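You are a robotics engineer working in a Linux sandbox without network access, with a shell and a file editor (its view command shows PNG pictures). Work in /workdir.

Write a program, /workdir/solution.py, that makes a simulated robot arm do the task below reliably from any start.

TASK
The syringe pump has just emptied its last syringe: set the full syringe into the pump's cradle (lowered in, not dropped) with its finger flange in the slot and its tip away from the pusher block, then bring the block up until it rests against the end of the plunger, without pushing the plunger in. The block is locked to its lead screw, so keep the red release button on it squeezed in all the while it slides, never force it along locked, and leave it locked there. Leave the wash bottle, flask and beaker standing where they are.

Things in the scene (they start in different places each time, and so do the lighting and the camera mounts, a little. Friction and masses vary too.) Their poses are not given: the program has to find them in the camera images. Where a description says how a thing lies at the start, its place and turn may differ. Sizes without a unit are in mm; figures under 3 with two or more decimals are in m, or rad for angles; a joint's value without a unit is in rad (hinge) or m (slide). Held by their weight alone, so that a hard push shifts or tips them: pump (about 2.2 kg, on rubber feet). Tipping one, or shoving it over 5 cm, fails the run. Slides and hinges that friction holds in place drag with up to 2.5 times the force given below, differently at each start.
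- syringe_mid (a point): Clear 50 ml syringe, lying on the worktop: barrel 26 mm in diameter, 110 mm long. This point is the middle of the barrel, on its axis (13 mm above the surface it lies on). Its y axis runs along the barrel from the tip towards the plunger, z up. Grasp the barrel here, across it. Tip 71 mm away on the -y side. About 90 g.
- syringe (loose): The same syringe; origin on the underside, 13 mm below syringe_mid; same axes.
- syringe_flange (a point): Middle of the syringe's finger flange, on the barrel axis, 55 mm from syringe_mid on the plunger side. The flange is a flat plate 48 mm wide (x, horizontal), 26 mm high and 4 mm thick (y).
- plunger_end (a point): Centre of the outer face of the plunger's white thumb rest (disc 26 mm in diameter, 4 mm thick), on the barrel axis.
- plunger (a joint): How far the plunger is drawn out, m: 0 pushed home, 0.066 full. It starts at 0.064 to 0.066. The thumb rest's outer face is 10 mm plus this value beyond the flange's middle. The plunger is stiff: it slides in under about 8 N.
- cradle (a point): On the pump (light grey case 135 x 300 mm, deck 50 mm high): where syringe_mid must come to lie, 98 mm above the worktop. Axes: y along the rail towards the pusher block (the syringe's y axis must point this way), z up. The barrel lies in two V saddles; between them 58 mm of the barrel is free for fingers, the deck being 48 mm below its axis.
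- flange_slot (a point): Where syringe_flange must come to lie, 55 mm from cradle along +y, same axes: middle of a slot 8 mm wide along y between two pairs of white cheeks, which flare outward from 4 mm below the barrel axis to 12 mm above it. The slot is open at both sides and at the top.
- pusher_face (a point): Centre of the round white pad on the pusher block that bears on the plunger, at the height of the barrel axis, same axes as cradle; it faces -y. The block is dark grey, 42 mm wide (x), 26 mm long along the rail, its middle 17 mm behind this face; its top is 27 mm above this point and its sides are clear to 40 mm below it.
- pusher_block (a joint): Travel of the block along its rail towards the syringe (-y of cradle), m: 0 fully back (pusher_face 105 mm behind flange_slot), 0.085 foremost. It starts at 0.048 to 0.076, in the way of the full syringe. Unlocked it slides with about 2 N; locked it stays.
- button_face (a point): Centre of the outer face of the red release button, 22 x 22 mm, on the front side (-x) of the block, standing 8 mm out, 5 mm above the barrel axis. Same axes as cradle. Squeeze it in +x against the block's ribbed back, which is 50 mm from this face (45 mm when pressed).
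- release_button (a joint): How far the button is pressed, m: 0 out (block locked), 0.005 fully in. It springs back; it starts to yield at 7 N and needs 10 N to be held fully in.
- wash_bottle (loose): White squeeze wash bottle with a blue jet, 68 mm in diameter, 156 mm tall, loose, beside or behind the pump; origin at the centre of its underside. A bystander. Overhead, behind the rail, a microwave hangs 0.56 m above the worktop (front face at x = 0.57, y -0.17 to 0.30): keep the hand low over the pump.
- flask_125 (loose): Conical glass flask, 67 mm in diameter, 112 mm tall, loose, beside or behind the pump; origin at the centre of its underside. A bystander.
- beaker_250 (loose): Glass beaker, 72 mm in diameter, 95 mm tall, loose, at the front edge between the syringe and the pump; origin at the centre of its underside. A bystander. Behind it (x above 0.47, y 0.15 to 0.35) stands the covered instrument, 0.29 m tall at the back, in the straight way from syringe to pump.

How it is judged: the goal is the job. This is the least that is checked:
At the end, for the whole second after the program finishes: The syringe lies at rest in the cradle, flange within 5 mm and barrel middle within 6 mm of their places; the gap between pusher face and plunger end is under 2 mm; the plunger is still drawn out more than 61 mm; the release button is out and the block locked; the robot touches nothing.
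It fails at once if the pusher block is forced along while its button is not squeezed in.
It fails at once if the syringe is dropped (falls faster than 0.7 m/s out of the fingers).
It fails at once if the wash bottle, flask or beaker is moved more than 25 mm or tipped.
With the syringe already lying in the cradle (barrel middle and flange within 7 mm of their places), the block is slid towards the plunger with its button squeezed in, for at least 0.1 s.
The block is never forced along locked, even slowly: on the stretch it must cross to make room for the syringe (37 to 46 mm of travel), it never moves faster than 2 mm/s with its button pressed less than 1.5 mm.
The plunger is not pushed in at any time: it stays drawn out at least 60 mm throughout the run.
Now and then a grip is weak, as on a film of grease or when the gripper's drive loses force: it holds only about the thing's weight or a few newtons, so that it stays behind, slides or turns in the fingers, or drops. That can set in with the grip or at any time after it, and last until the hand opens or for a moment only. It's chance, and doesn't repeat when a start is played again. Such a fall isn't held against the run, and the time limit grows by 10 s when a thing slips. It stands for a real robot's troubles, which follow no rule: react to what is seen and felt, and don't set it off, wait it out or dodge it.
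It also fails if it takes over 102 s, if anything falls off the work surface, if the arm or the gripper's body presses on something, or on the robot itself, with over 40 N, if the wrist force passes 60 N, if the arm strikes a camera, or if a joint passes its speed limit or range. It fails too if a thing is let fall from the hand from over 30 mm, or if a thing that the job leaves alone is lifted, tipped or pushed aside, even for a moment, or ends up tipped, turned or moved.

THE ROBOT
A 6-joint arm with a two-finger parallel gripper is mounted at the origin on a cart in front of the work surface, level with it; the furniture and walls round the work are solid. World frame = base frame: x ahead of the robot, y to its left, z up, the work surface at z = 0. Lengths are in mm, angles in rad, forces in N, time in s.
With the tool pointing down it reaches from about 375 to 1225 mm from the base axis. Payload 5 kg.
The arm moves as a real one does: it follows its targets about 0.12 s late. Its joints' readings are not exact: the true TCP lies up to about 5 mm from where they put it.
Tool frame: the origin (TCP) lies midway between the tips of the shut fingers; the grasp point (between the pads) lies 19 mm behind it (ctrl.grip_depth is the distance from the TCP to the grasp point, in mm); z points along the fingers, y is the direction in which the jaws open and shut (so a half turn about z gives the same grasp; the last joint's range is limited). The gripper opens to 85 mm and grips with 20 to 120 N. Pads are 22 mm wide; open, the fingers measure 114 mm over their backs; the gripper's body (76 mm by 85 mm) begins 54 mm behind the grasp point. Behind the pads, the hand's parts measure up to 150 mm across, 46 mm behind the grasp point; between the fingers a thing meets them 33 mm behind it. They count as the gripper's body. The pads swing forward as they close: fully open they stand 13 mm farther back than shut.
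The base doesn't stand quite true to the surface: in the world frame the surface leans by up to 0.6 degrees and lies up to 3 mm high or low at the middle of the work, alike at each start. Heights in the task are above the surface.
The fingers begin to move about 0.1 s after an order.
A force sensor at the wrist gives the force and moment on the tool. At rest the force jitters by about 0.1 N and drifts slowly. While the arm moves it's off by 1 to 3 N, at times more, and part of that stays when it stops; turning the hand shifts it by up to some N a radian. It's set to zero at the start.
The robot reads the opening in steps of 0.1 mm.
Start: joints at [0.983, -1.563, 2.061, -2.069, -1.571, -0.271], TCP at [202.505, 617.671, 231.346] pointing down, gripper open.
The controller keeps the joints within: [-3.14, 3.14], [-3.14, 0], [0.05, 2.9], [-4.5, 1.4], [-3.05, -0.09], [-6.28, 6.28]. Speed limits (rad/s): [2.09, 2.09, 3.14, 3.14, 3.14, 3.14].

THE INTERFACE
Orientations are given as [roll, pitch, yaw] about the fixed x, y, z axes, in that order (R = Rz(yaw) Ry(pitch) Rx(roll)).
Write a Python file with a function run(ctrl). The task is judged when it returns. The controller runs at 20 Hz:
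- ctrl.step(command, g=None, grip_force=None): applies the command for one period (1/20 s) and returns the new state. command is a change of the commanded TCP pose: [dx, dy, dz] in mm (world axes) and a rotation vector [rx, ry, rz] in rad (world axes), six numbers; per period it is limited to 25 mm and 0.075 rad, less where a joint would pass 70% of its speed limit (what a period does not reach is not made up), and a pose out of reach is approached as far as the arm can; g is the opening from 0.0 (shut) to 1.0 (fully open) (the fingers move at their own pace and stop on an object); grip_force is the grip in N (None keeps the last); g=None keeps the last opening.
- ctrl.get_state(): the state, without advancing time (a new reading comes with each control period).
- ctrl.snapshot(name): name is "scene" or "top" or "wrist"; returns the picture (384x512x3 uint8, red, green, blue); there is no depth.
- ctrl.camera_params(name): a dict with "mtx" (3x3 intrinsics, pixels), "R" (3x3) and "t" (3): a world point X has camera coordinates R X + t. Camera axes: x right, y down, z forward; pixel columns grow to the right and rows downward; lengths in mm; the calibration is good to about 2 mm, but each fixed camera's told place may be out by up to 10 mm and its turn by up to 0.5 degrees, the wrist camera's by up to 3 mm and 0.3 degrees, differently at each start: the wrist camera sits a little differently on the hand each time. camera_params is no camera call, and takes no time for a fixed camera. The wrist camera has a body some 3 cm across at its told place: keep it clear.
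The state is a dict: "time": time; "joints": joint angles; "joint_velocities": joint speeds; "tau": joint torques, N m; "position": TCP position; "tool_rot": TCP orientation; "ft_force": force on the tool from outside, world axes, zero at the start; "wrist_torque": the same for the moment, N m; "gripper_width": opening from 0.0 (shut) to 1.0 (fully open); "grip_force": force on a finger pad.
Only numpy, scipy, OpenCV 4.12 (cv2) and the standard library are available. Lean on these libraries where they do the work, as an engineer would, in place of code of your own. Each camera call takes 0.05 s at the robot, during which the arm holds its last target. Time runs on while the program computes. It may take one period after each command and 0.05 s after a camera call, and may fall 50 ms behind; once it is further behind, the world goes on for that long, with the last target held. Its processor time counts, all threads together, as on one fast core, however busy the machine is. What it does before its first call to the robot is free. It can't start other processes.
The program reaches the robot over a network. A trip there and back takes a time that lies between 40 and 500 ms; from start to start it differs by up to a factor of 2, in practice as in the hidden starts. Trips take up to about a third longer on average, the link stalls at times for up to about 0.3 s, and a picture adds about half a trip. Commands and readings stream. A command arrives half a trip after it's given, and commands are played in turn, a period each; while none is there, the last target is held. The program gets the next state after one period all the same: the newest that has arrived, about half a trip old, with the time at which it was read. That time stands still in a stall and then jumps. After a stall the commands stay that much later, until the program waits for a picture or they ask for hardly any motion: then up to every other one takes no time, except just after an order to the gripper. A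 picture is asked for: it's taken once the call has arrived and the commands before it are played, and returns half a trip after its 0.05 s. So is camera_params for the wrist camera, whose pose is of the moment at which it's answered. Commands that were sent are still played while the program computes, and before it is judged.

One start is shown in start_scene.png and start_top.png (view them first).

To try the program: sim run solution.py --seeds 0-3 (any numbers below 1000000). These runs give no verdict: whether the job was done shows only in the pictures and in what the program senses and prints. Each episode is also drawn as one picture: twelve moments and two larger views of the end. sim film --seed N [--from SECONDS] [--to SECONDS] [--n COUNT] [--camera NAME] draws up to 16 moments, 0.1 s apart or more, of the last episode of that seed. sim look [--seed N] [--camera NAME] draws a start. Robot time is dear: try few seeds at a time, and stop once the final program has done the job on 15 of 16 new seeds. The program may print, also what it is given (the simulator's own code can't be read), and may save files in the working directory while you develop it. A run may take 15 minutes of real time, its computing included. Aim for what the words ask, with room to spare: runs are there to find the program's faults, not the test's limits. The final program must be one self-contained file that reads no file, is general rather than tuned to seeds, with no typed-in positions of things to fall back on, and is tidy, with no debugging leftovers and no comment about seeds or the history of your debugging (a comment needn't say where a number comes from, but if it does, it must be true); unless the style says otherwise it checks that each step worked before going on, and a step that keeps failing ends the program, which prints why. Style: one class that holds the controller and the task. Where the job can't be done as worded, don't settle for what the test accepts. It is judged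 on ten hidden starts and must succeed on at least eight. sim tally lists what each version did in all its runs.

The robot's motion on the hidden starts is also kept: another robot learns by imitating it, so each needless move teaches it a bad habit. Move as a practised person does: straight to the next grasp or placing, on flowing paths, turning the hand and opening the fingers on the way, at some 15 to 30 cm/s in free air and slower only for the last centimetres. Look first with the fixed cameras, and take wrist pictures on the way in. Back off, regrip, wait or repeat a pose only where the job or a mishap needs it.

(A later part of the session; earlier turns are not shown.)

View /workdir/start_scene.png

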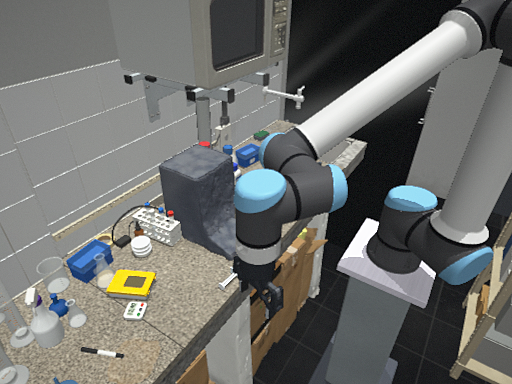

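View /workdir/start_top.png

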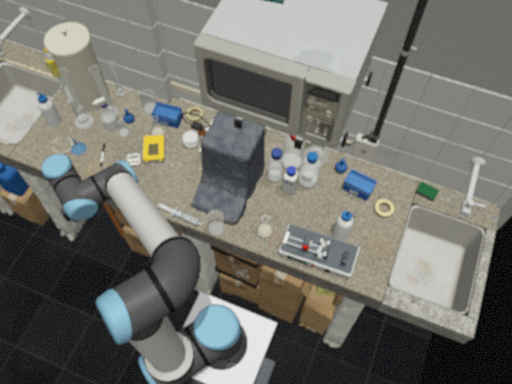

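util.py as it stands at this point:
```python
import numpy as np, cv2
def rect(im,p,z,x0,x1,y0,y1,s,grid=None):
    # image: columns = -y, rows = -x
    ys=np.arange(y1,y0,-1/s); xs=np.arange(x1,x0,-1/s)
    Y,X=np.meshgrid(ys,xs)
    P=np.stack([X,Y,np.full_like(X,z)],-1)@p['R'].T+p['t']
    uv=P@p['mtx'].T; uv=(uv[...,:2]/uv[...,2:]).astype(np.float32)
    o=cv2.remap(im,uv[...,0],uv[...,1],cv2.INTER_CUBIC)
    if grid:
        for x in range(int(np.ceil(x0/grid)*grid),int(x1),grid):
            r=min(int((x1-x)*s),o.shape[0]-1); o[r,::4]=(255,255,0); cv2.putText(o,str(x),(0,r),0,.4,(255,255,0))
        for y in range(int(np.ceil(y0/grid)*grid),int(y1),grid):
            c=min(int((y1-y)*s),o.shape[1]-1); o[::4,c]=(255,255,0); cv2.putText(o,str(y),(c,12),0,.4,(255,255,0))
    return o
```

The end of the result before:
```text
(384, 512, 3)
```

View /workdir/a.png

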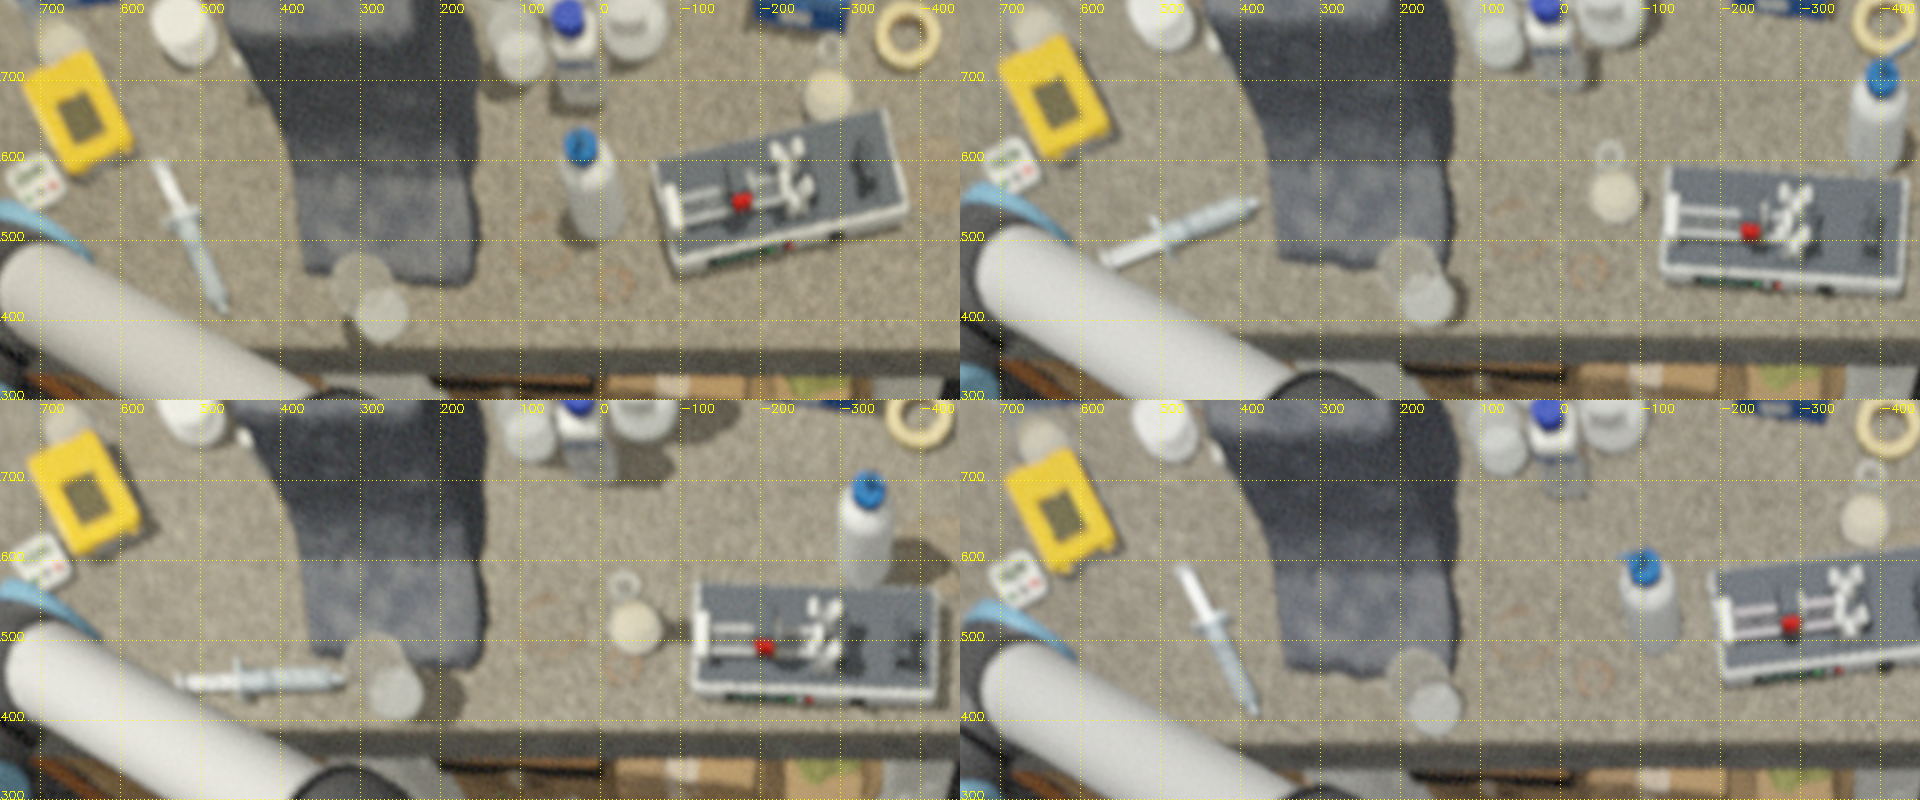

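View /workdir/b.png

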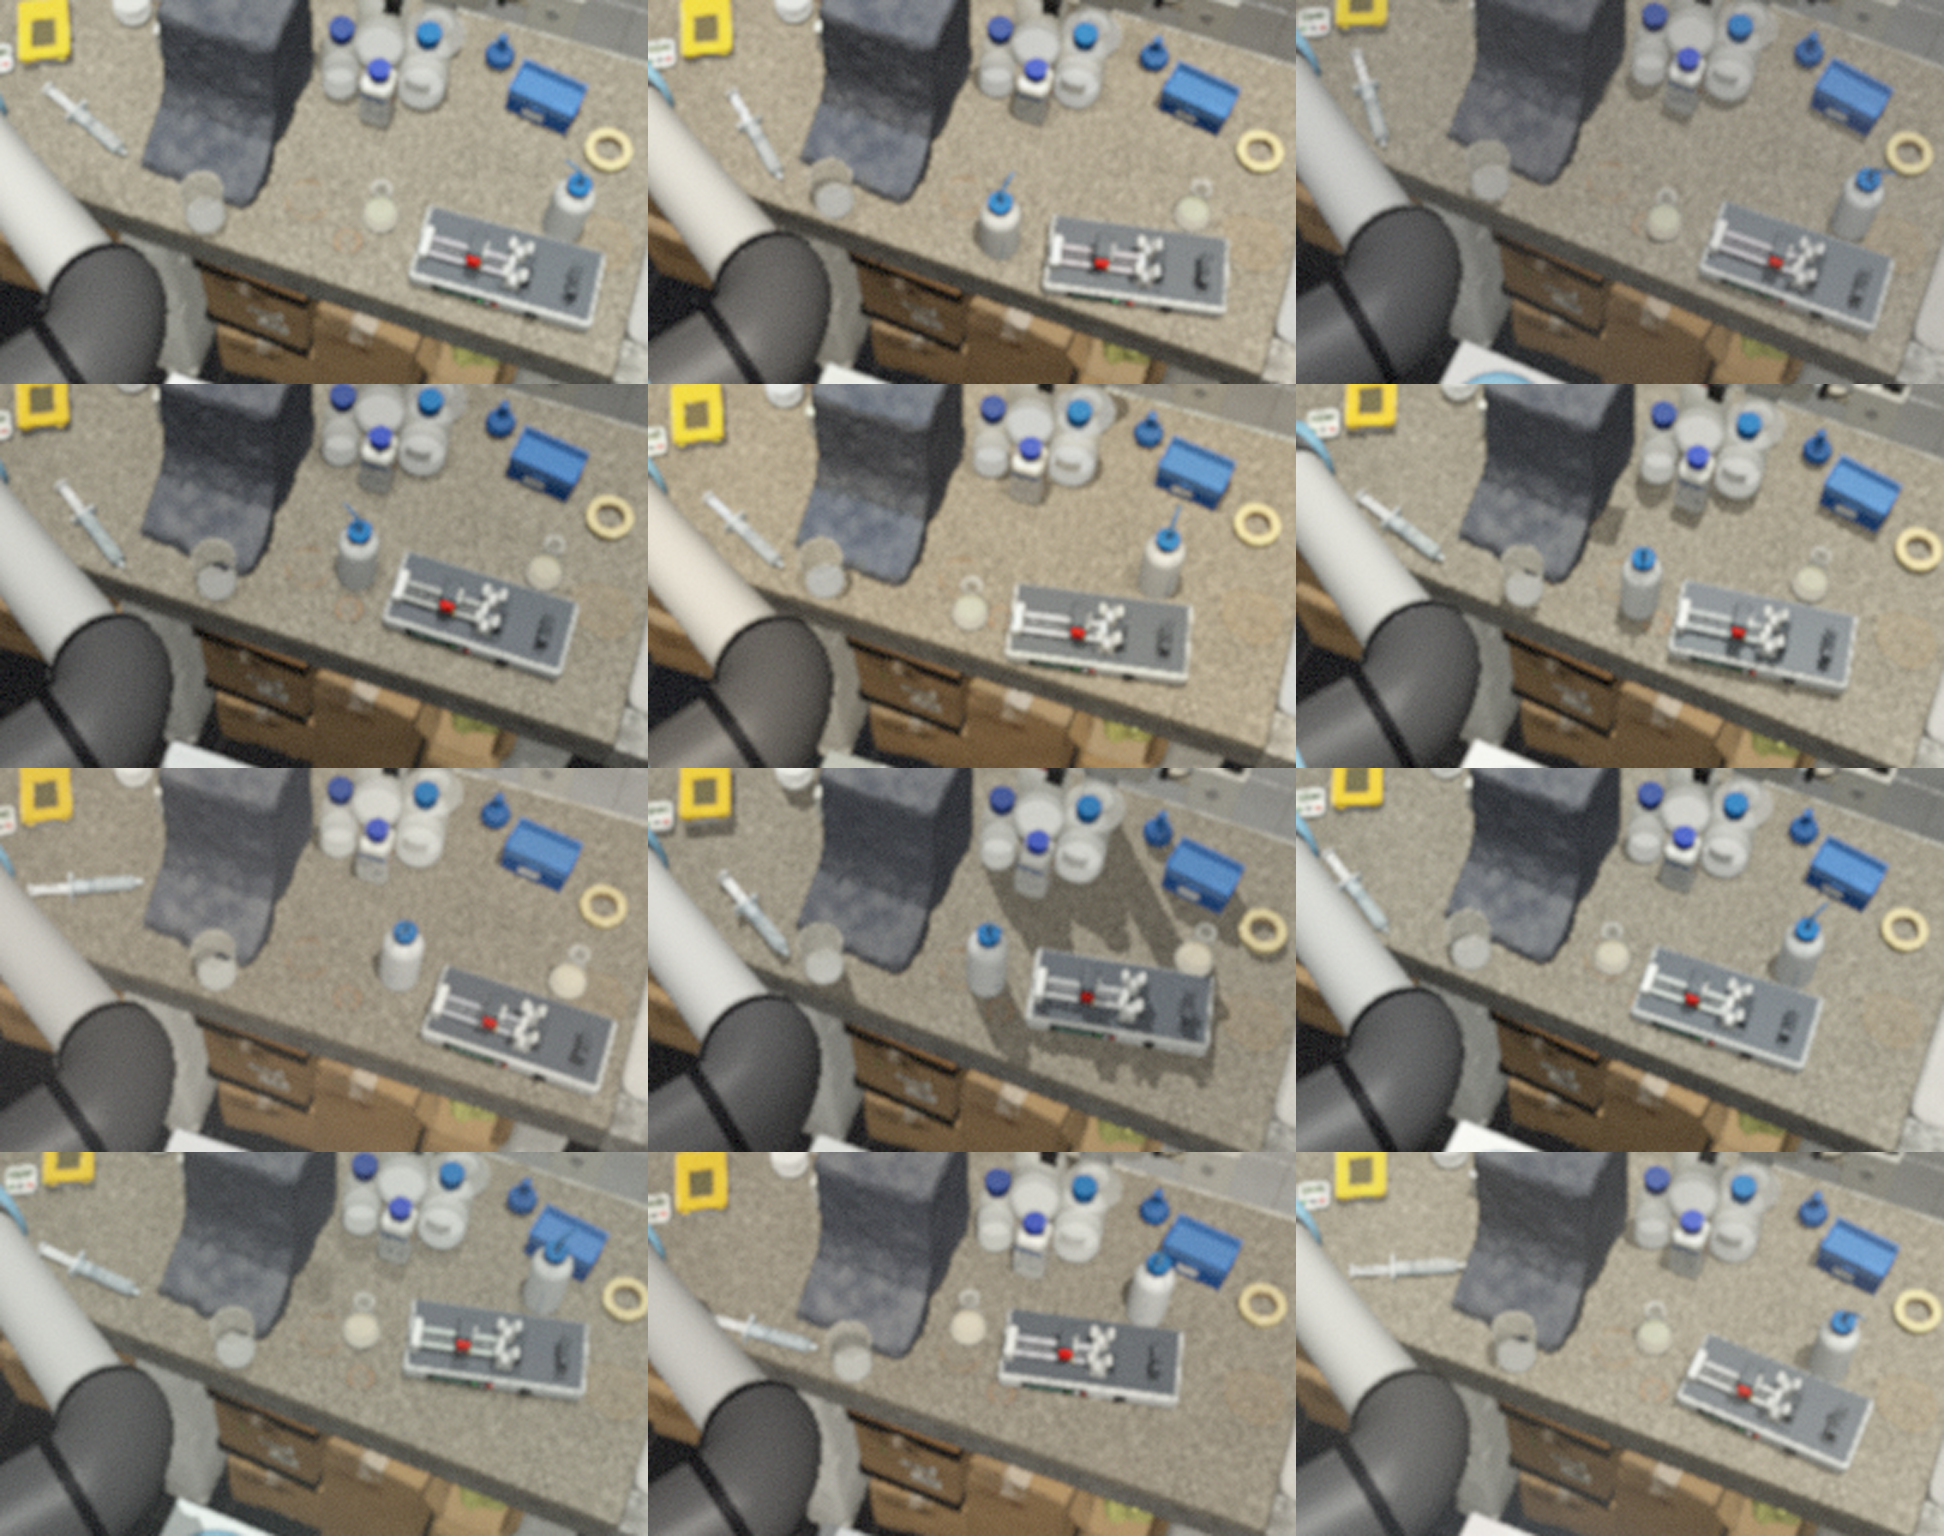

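```bash
cd /workdir; cat > probe1.py <<'E'
import numpy as np, cv2, pickle, time,os
from scipy.spatial.transform import Rotation as Ro
def run(ctrl):
    out=[]
    s=ctrl.get_state(); cur=np.r_[s['position'],s['tool_rot'][2]]
    def go(*t,g=None):
        nonlocal cur
        t=np.array(t,float); d=t-cur; n=int(max(np.linalg.norm(d[:3])/9,abs(d[3])/.03,8))
        u=np.linspace(0,1,n+1); u=np.diff(u*u*(3-2*u))
        for k in u: ctrl.step(np.r_[d[:3]*k,0,0,d[3]*k],g)
        cur=t
    def pic(n='wrist'):
        for i in range(6): ctrl.step(np.zeros(6))
        im=ctrl.snapshot(n); p=ctrl.camera_params(n); s=ctrl.get_state(); out.append((im,p,s)); print(cur,s['position'],s['tool_rot'],s['ft_force'],s['time']); return im,p
    im,p=pic('top')
    f=im.astype(float); red=f[...,0]-np.maximum(f[...,1],f[...,2]); red[:215]=0; red[290:]=0; red[:,:260]=0
    v,u=np.unravel_index(cv2.GaussianBlur(red,(0,0),1.5).argmax(),red.shape)
    C=-p['R'].T@p['t']; d=p['R'].T@np.linalg.solve(p['mtx'],[u,v,1]); B=C+d*(108-C[2])/d[2]; print(B)
    pic()
    go(460,470,170,1.2); pic()
    go(460,470,90,1.2); pic()
    go(410,380,200,1.57); go(420,0,200,1.57)
    x,y=B[0]+25,B[1]
    go(x,y-20,190,1.57); pic()
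    go(x,y-80,190,1.57); pic()
    go(x,y-130,190,1.57); pic()
    go(x,y-130,135,1.57); pic()
    go(x,y-70,140,1.57); pic()
    go(x-60,y-70,150,1.57); pic()
    go(x-60,y-70,160,0.0); pic()
    go(x-20,y-30,160,-1.0); pic()
    go(x,y-20,160,-1.57); pic()
    pic('scene')
    pickle.dump(out,open(f'd/p1_{int(time.time()*1000)}.pkl','wb'))
E
sim run probe1.py --seeds 1; python3 -c "
import pickle,glob,cv2,numpy as np
o=pickle.load(open(sorted(glob.glob('d/p1*'))[-1],'rb'))
ims=[x[0][...,::-1] for x in o[2:]]
cv2.imwrite('a.png',np.vstack([np.hstack(ims[i:i+4]) for i in range(0,12,4)]))"
```

View /workdir/a.png

```text
seed 1: ran (22.53 s)
  peaks (forces smoothed over 0.04 s; joint_speed as a share of its limit): {'wrist_N': 2.22, 'joint_speed': 0.32}
  printed:
    [202.50413752 617.67201882 231.34471666   1.25399852] [202.50513335 617.67028936 231.34700048] [ 3.14156324e+00 -1.01445170e-04  1.25399685e+00] [0.00697156 0.12866345 0.07715318] 0.4667
    [ 503.97386486 -181.69077386  108.        ]
    [202.50413752 617.67201882 231.34471666   1.25399852] [202.50310841 617.67211555 231.34958278] [ 3.14156705e+00 -1.03969752e-04  1.25400166e+00] [-0.01167661 -0.0297726   0.03067105] 1.0333
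    [460.  470.  170.    1.2] [460.00452615 469.99701518 170.00224344] [ 3.14155570e+00 -9.53076019e-05  1.19998893e+00] [-0.03446687  0.10353418  0.1227372 ] 3.2583
    [460.  470.   90.    1.2] [459.99392406 469.99279768  89.98706096] [ 3.14158517e+00 -6.61699721e-05  1.19999440e+00] [ 0.00778043  0.10682465 -0.02546472] 4.225
    [ 528.97386486 -201.69077386  190.            1.57      ] [ 528.97602859 -201.69217629  190.00112117] [ 3.14156398e+00 -9.64958077e-05  1.57000631e+00] [0.21581795 0.4355119  0.05293415] 8.95
    [ 528.97386486 -261.69077386  190.            1.57      ] [ 528.97080008 -261.69412341  189.9940697 ] [ 3.14156964e+00 -1.07996586e-04  1.56998184e+00] [0.23959837 0.49314817 0.21488823] 9.925
    [ 528.97386486 -311.69077386  190.            1.57      ] [ 528.97534629 -311.69541611  189.99973714] [ 3.14155955e+00 -1.05585929e-04  1.56998934e+00] [ 0.42509756  0.37431909 -0.00218532] 10.9
    [ 528.97386486 -311.69077386  135.            1.57      ] [ 528.97228432 -311.68706741  134.99411575] [ 3.14157567e+00 -1.17970151e-04  1.57000195e+00] [0.3121715  0.34463765 0.01132972] 11.8583
    [ 528.97386486 -251.69077386  140.            1.57      ] [ 528.97531155 -251.691457    140.00467673] [ 3.14155817e+00 -9.34377081e-05  1.57000836e+00] [0.1920615  0.36858717 0.16940826] 12.8333
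    [ 468.97386486 -251.69077386  150.            1.57      ] [ 468.97992748 -251.69714483  150.0101175 ] [ 3.14154378e+00 -8.59647125e-05  1.56998719e+00] [0.4443124  0.45756381 0.06589356] 13.8
    [ 468.97386486 -251.69077386  160.            0.        ] [ 468.97363802 -251.69177247  160.0015558 ] [ 3.14155872e+00 -1.05042126e-04  9.73033372e-06] [-1.25344617  0.06375906 -0.0607091 ] 16.975
    [ 508.97386486 -211.69077386  160.           -1.        ] [ 508.97072528 -211.69005356  159.99403923] [ 3.14155920e+00 -8.40485293e-05 -9.99982567e-01] [-1.66130557  0.8310743  -0.09474437] 19.2083
    [ 528.97386486 -201.69077386  160.           -1.57      ] [ 528.97499803 -201.69302162  160.001064  ] [ 3.14156467e+00 -9.47113608e-05 -1.56998461e+00] [-1.4575875   1.52786941 -0.15888126] 20.7167
    [ 528.97386486 -201.69077386  160.           -1.57      ] [ 528.97181354 -201.68707701  160.00053322] [ 3.14155959e+00 -8.88450250e-05 -1.56999806e+00] [-1.42172425  1.64028197 -0.04338335] 21.2
seed 1 drawn, picture: /workdir/pics/film_5_1.png
1 run
```

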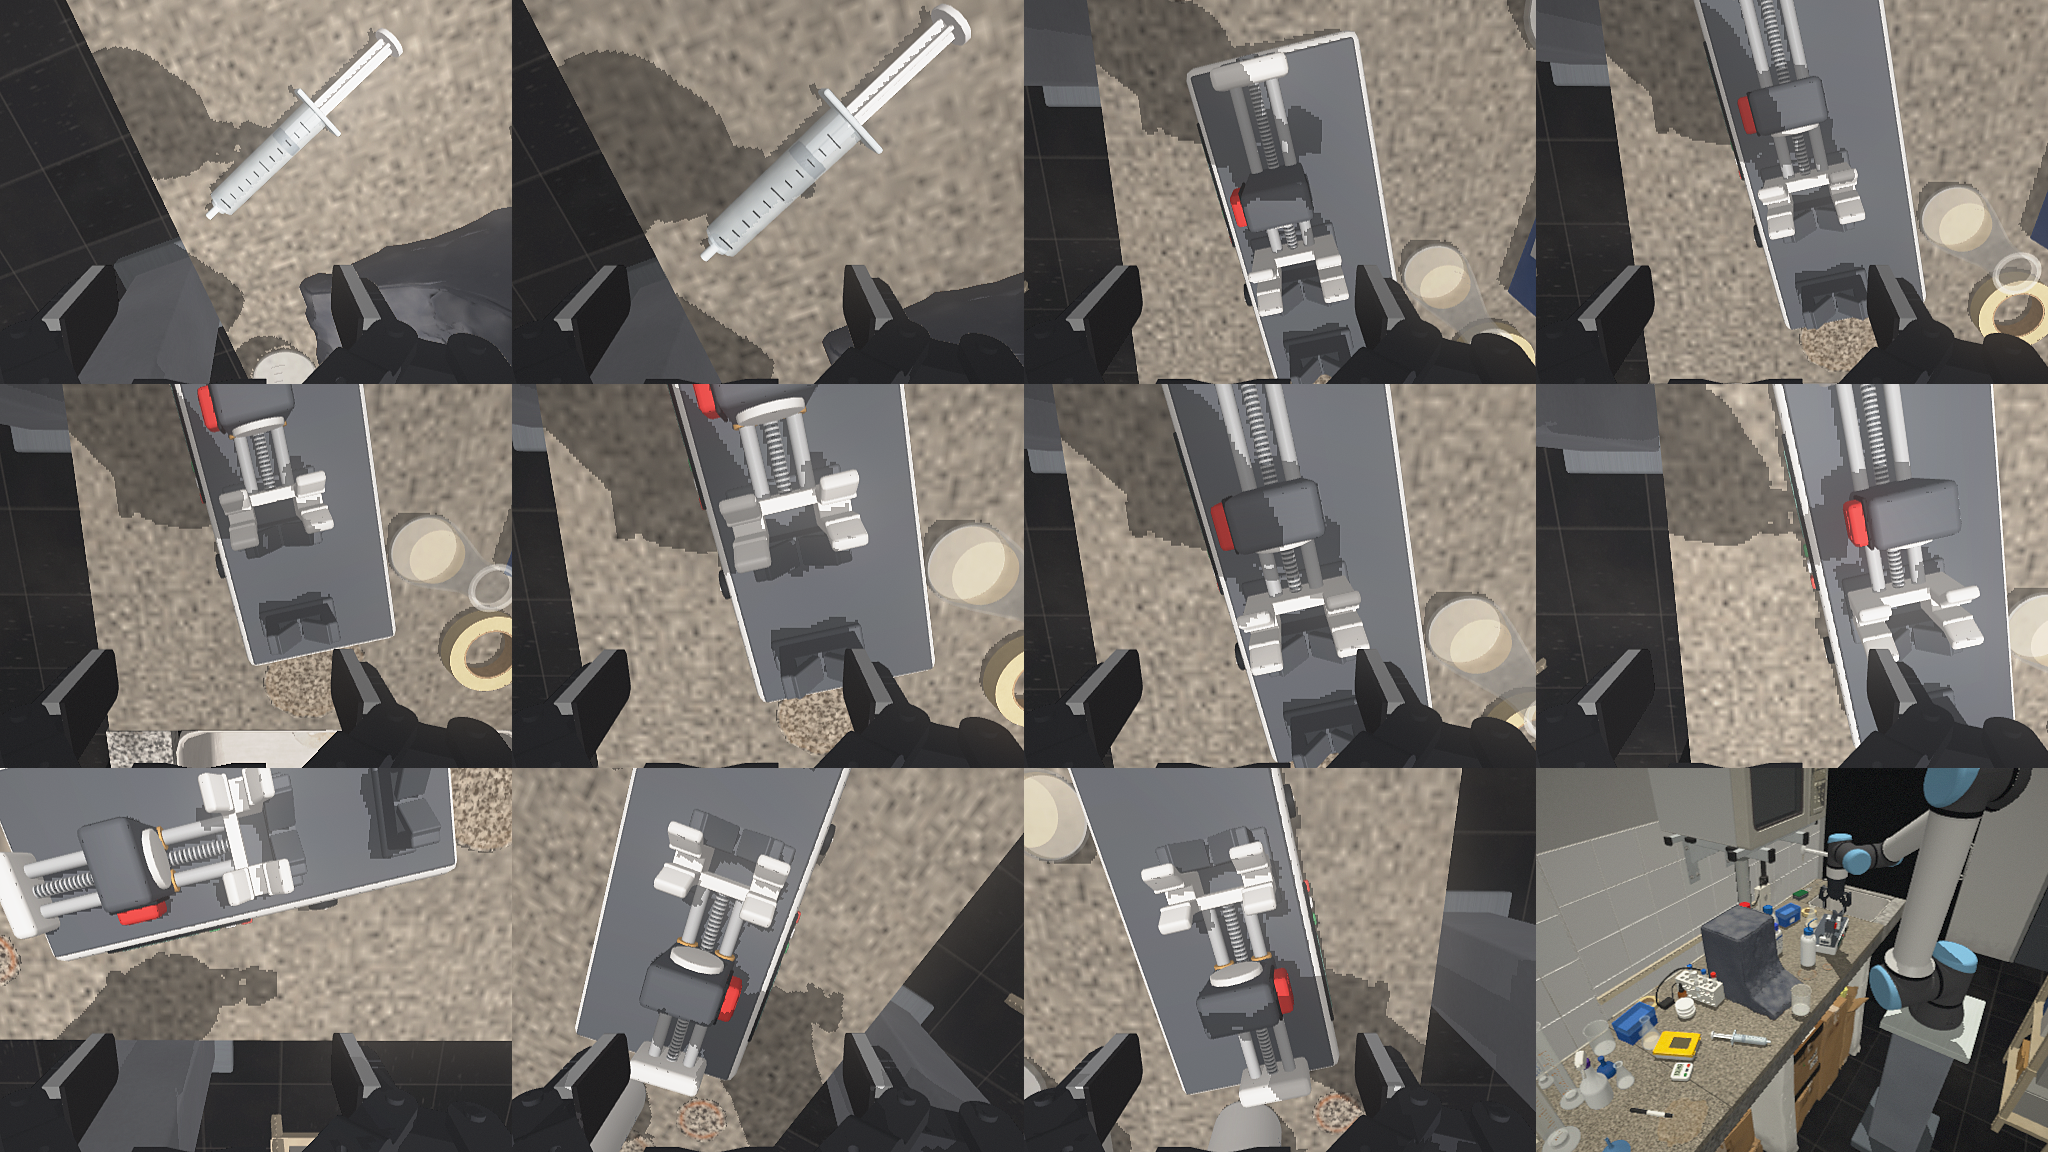

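```bash
cd /workdir; python3 -c "
import pickle,glob,cv2,numpy as np
o=pickle.load(open(sorted(glob.glob('d/p1*'))[-1],'rb'))
def c(i,x,y): return cv2.resize(o[i][0][y:y+200,x:x+250,::-1],None,fx=4,fy=4,interpolation=2)
cv2.imwrite('a.png',np.vstack([np.hstack([c(7,150,0),c(8,150,90)]),np.hstack([c(10,60,0),c(12,60,60)])]))
cv2.imwrite('b.png',cv2.resize(o[3][0][...,::-1],None,fx=3,fy=3,interpolation=2))
"
```

View /workdir/a.png

View /workdir/b.png

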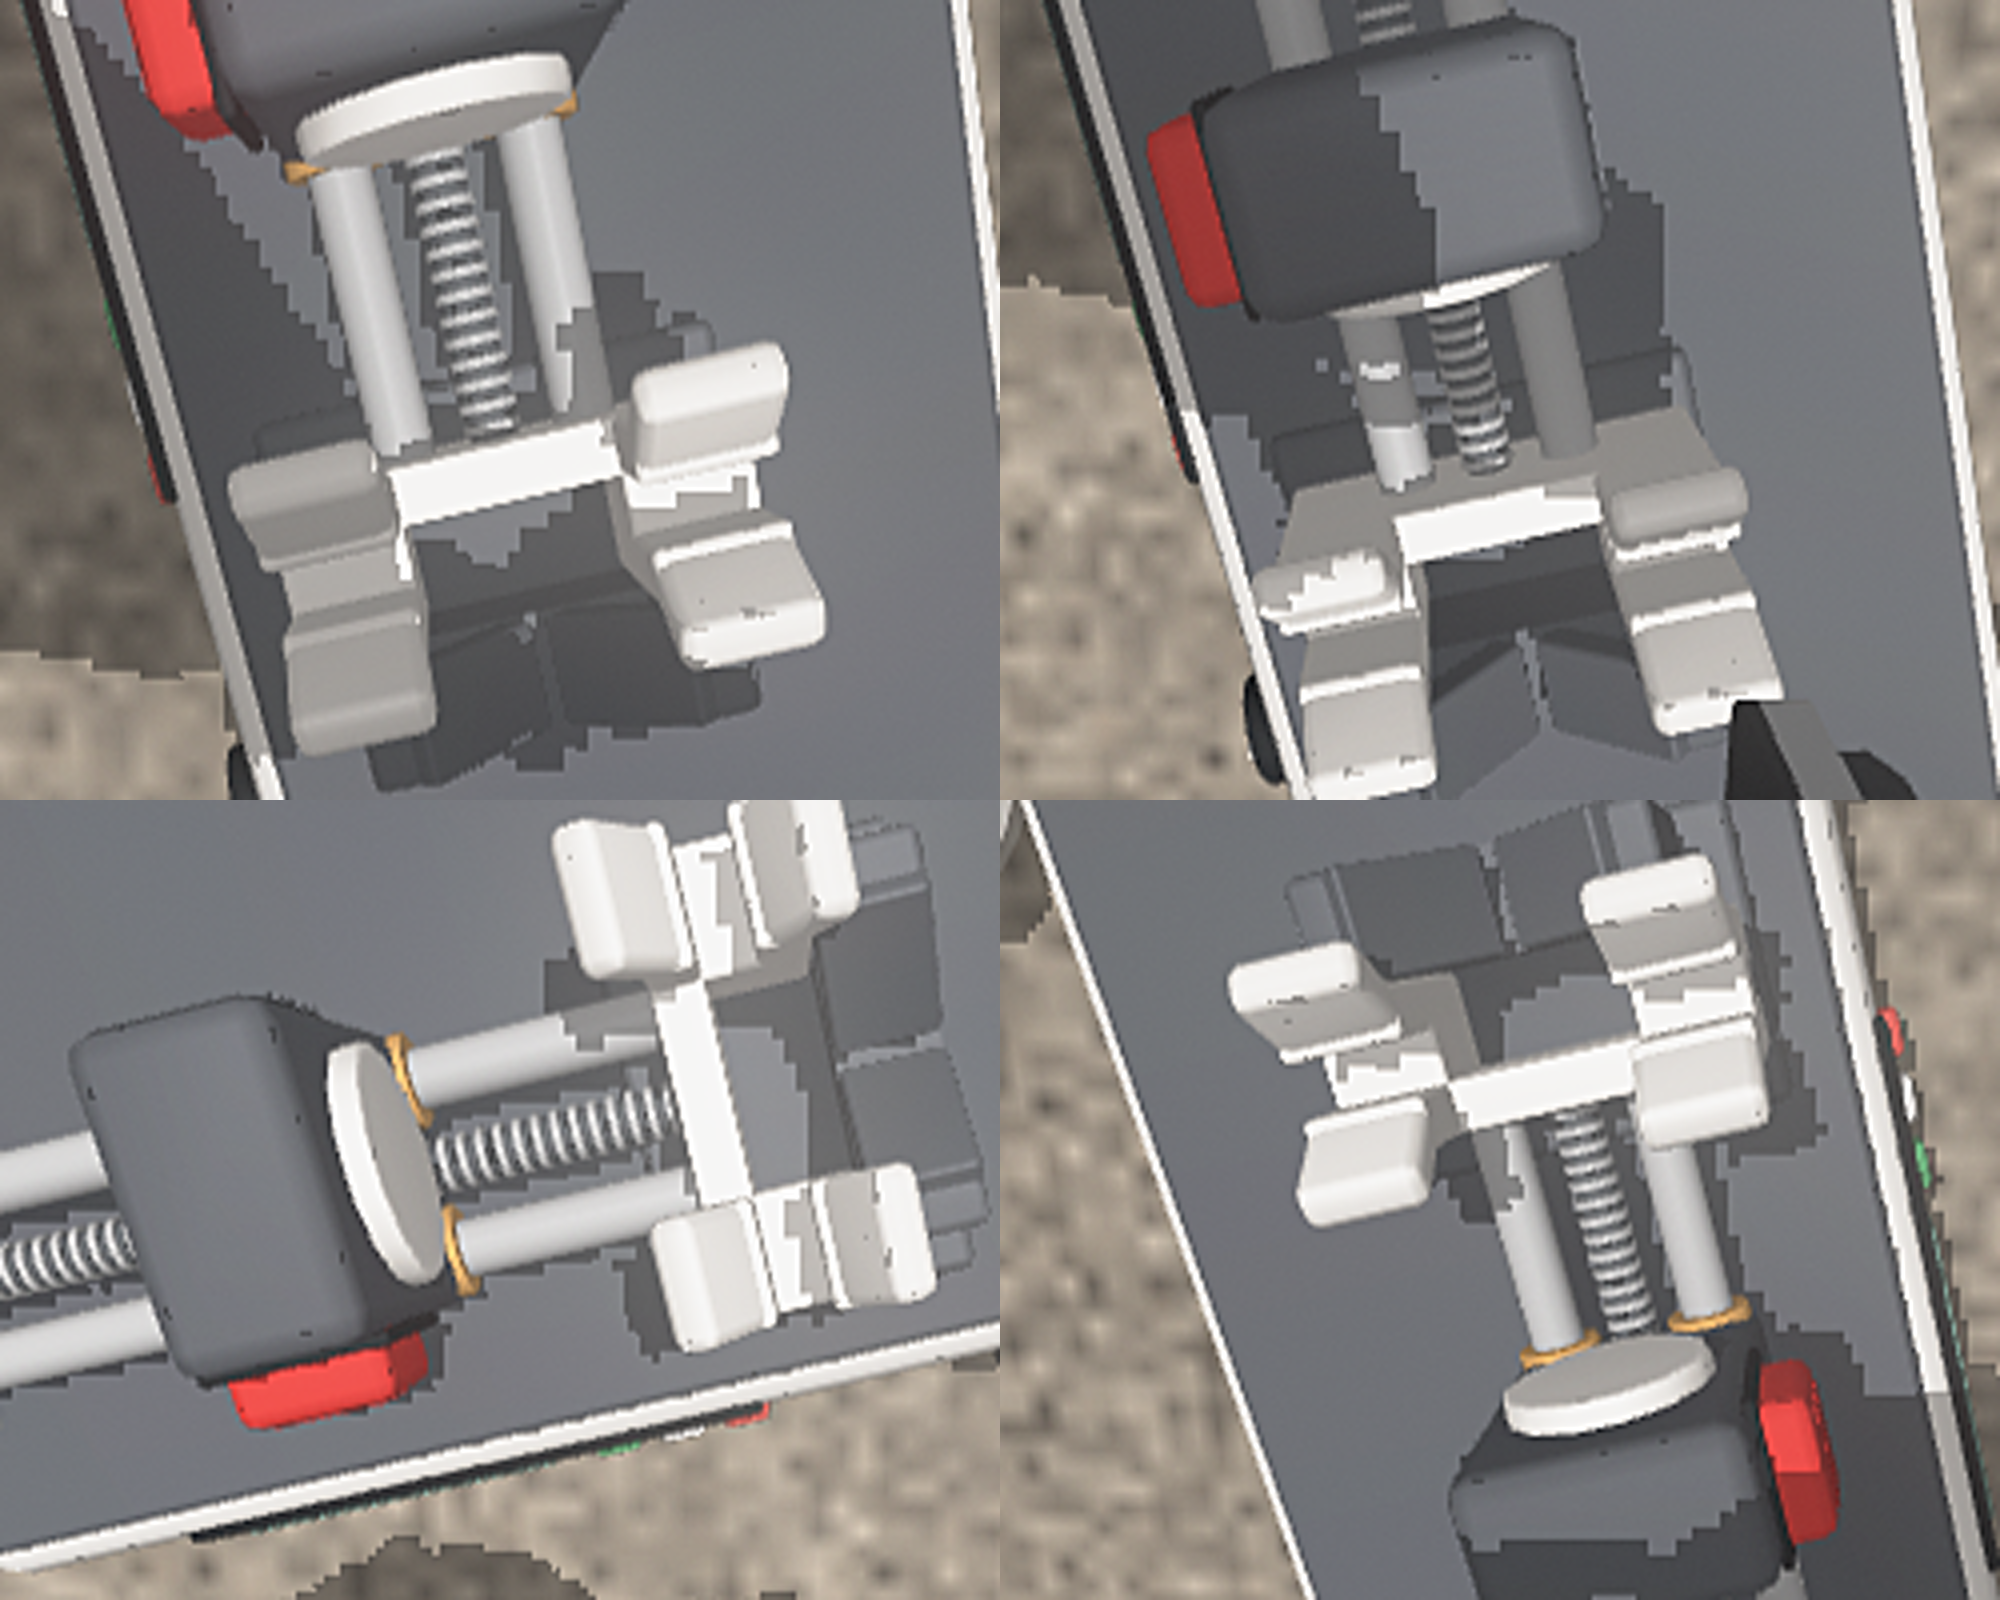

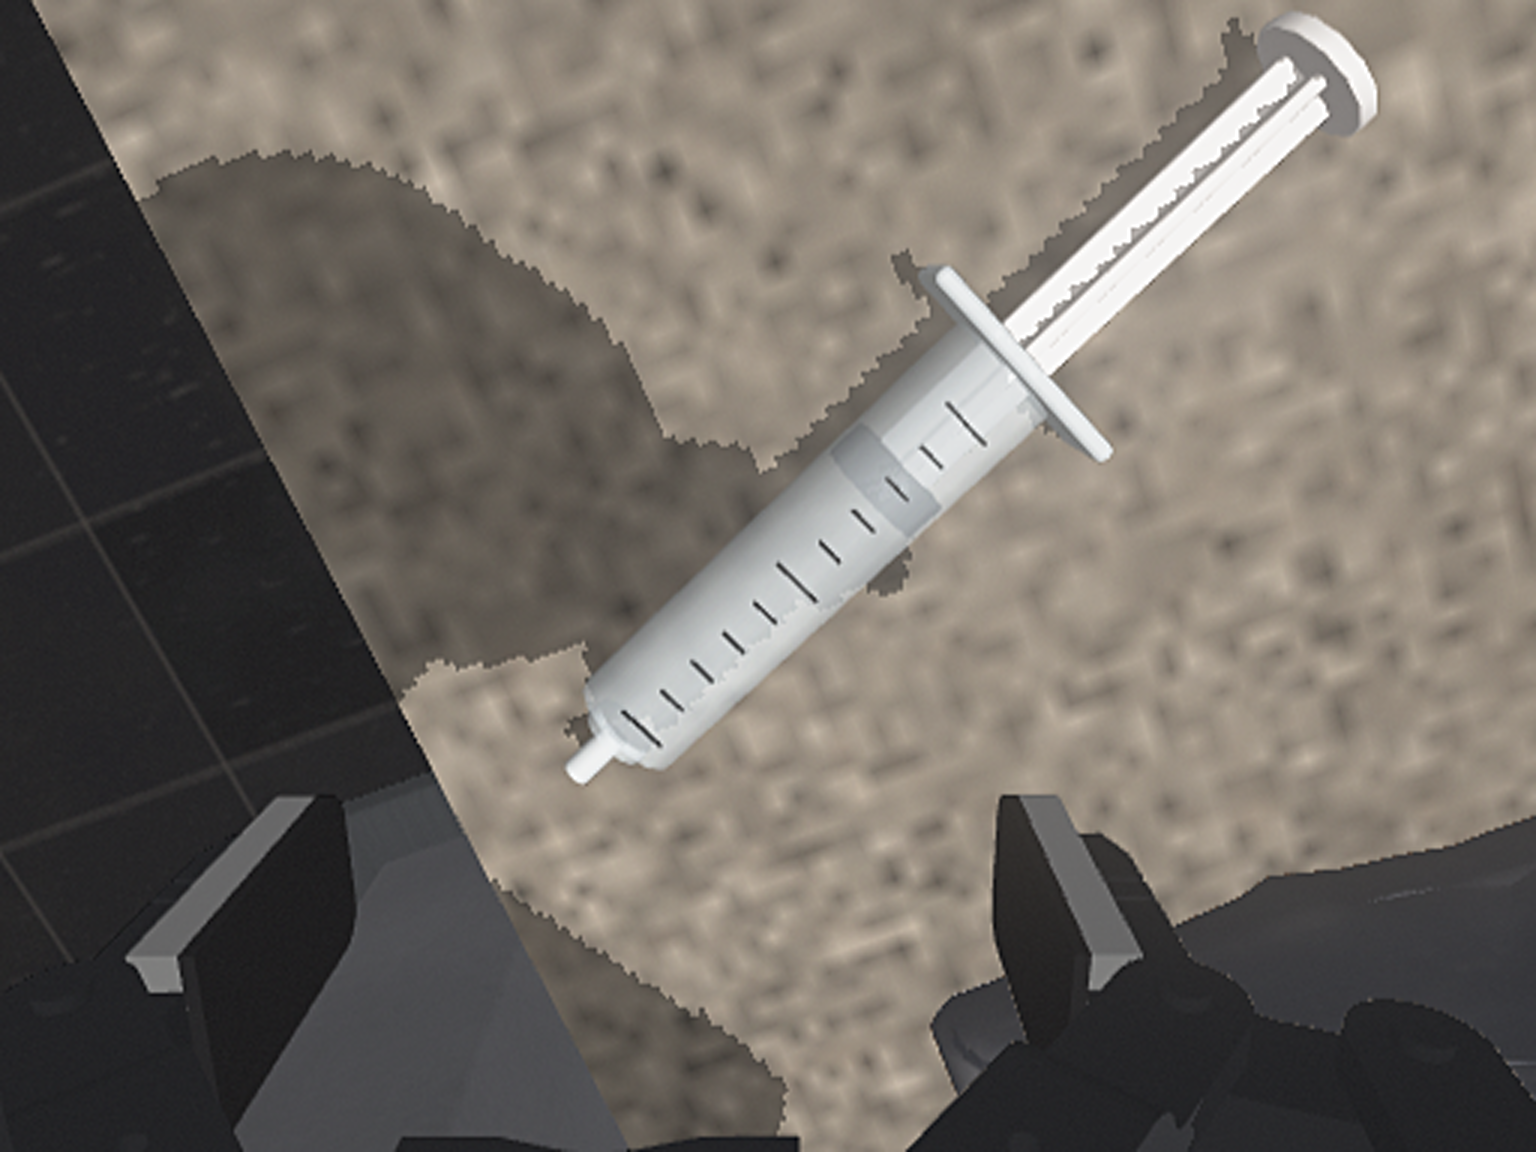

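```bash
cd /workdir; cat > v1.py <<'E'
import pickle,glob,cv2,numpy as np
from util import *
o=pickle.load(open(sorted(glob.glob('d/p1*'))[-1],'rb'))
ims=[rect(o[i][0],o[i][1],50,440,660,-400,-50,2.8,20) for i in (4,6,10,12)]
cv2.imwrite('a.png',np.vstack([np.hstack(ims[:2]),np.hstack(ims[2:])])[...,::-1])
ims=[rect(o[i][0],o[i][1],110,485,585,-270,-150,5.5,10) for i in (4,5,7,8,10,12)]
cv2.imwrite('b.png',np.vstack([np.hstack(ims[:3]),np.hstack(ims[3:])])[...,::-1])
E
python3 v1.py
```

View /workdir/a.png

View /workdir/b.png

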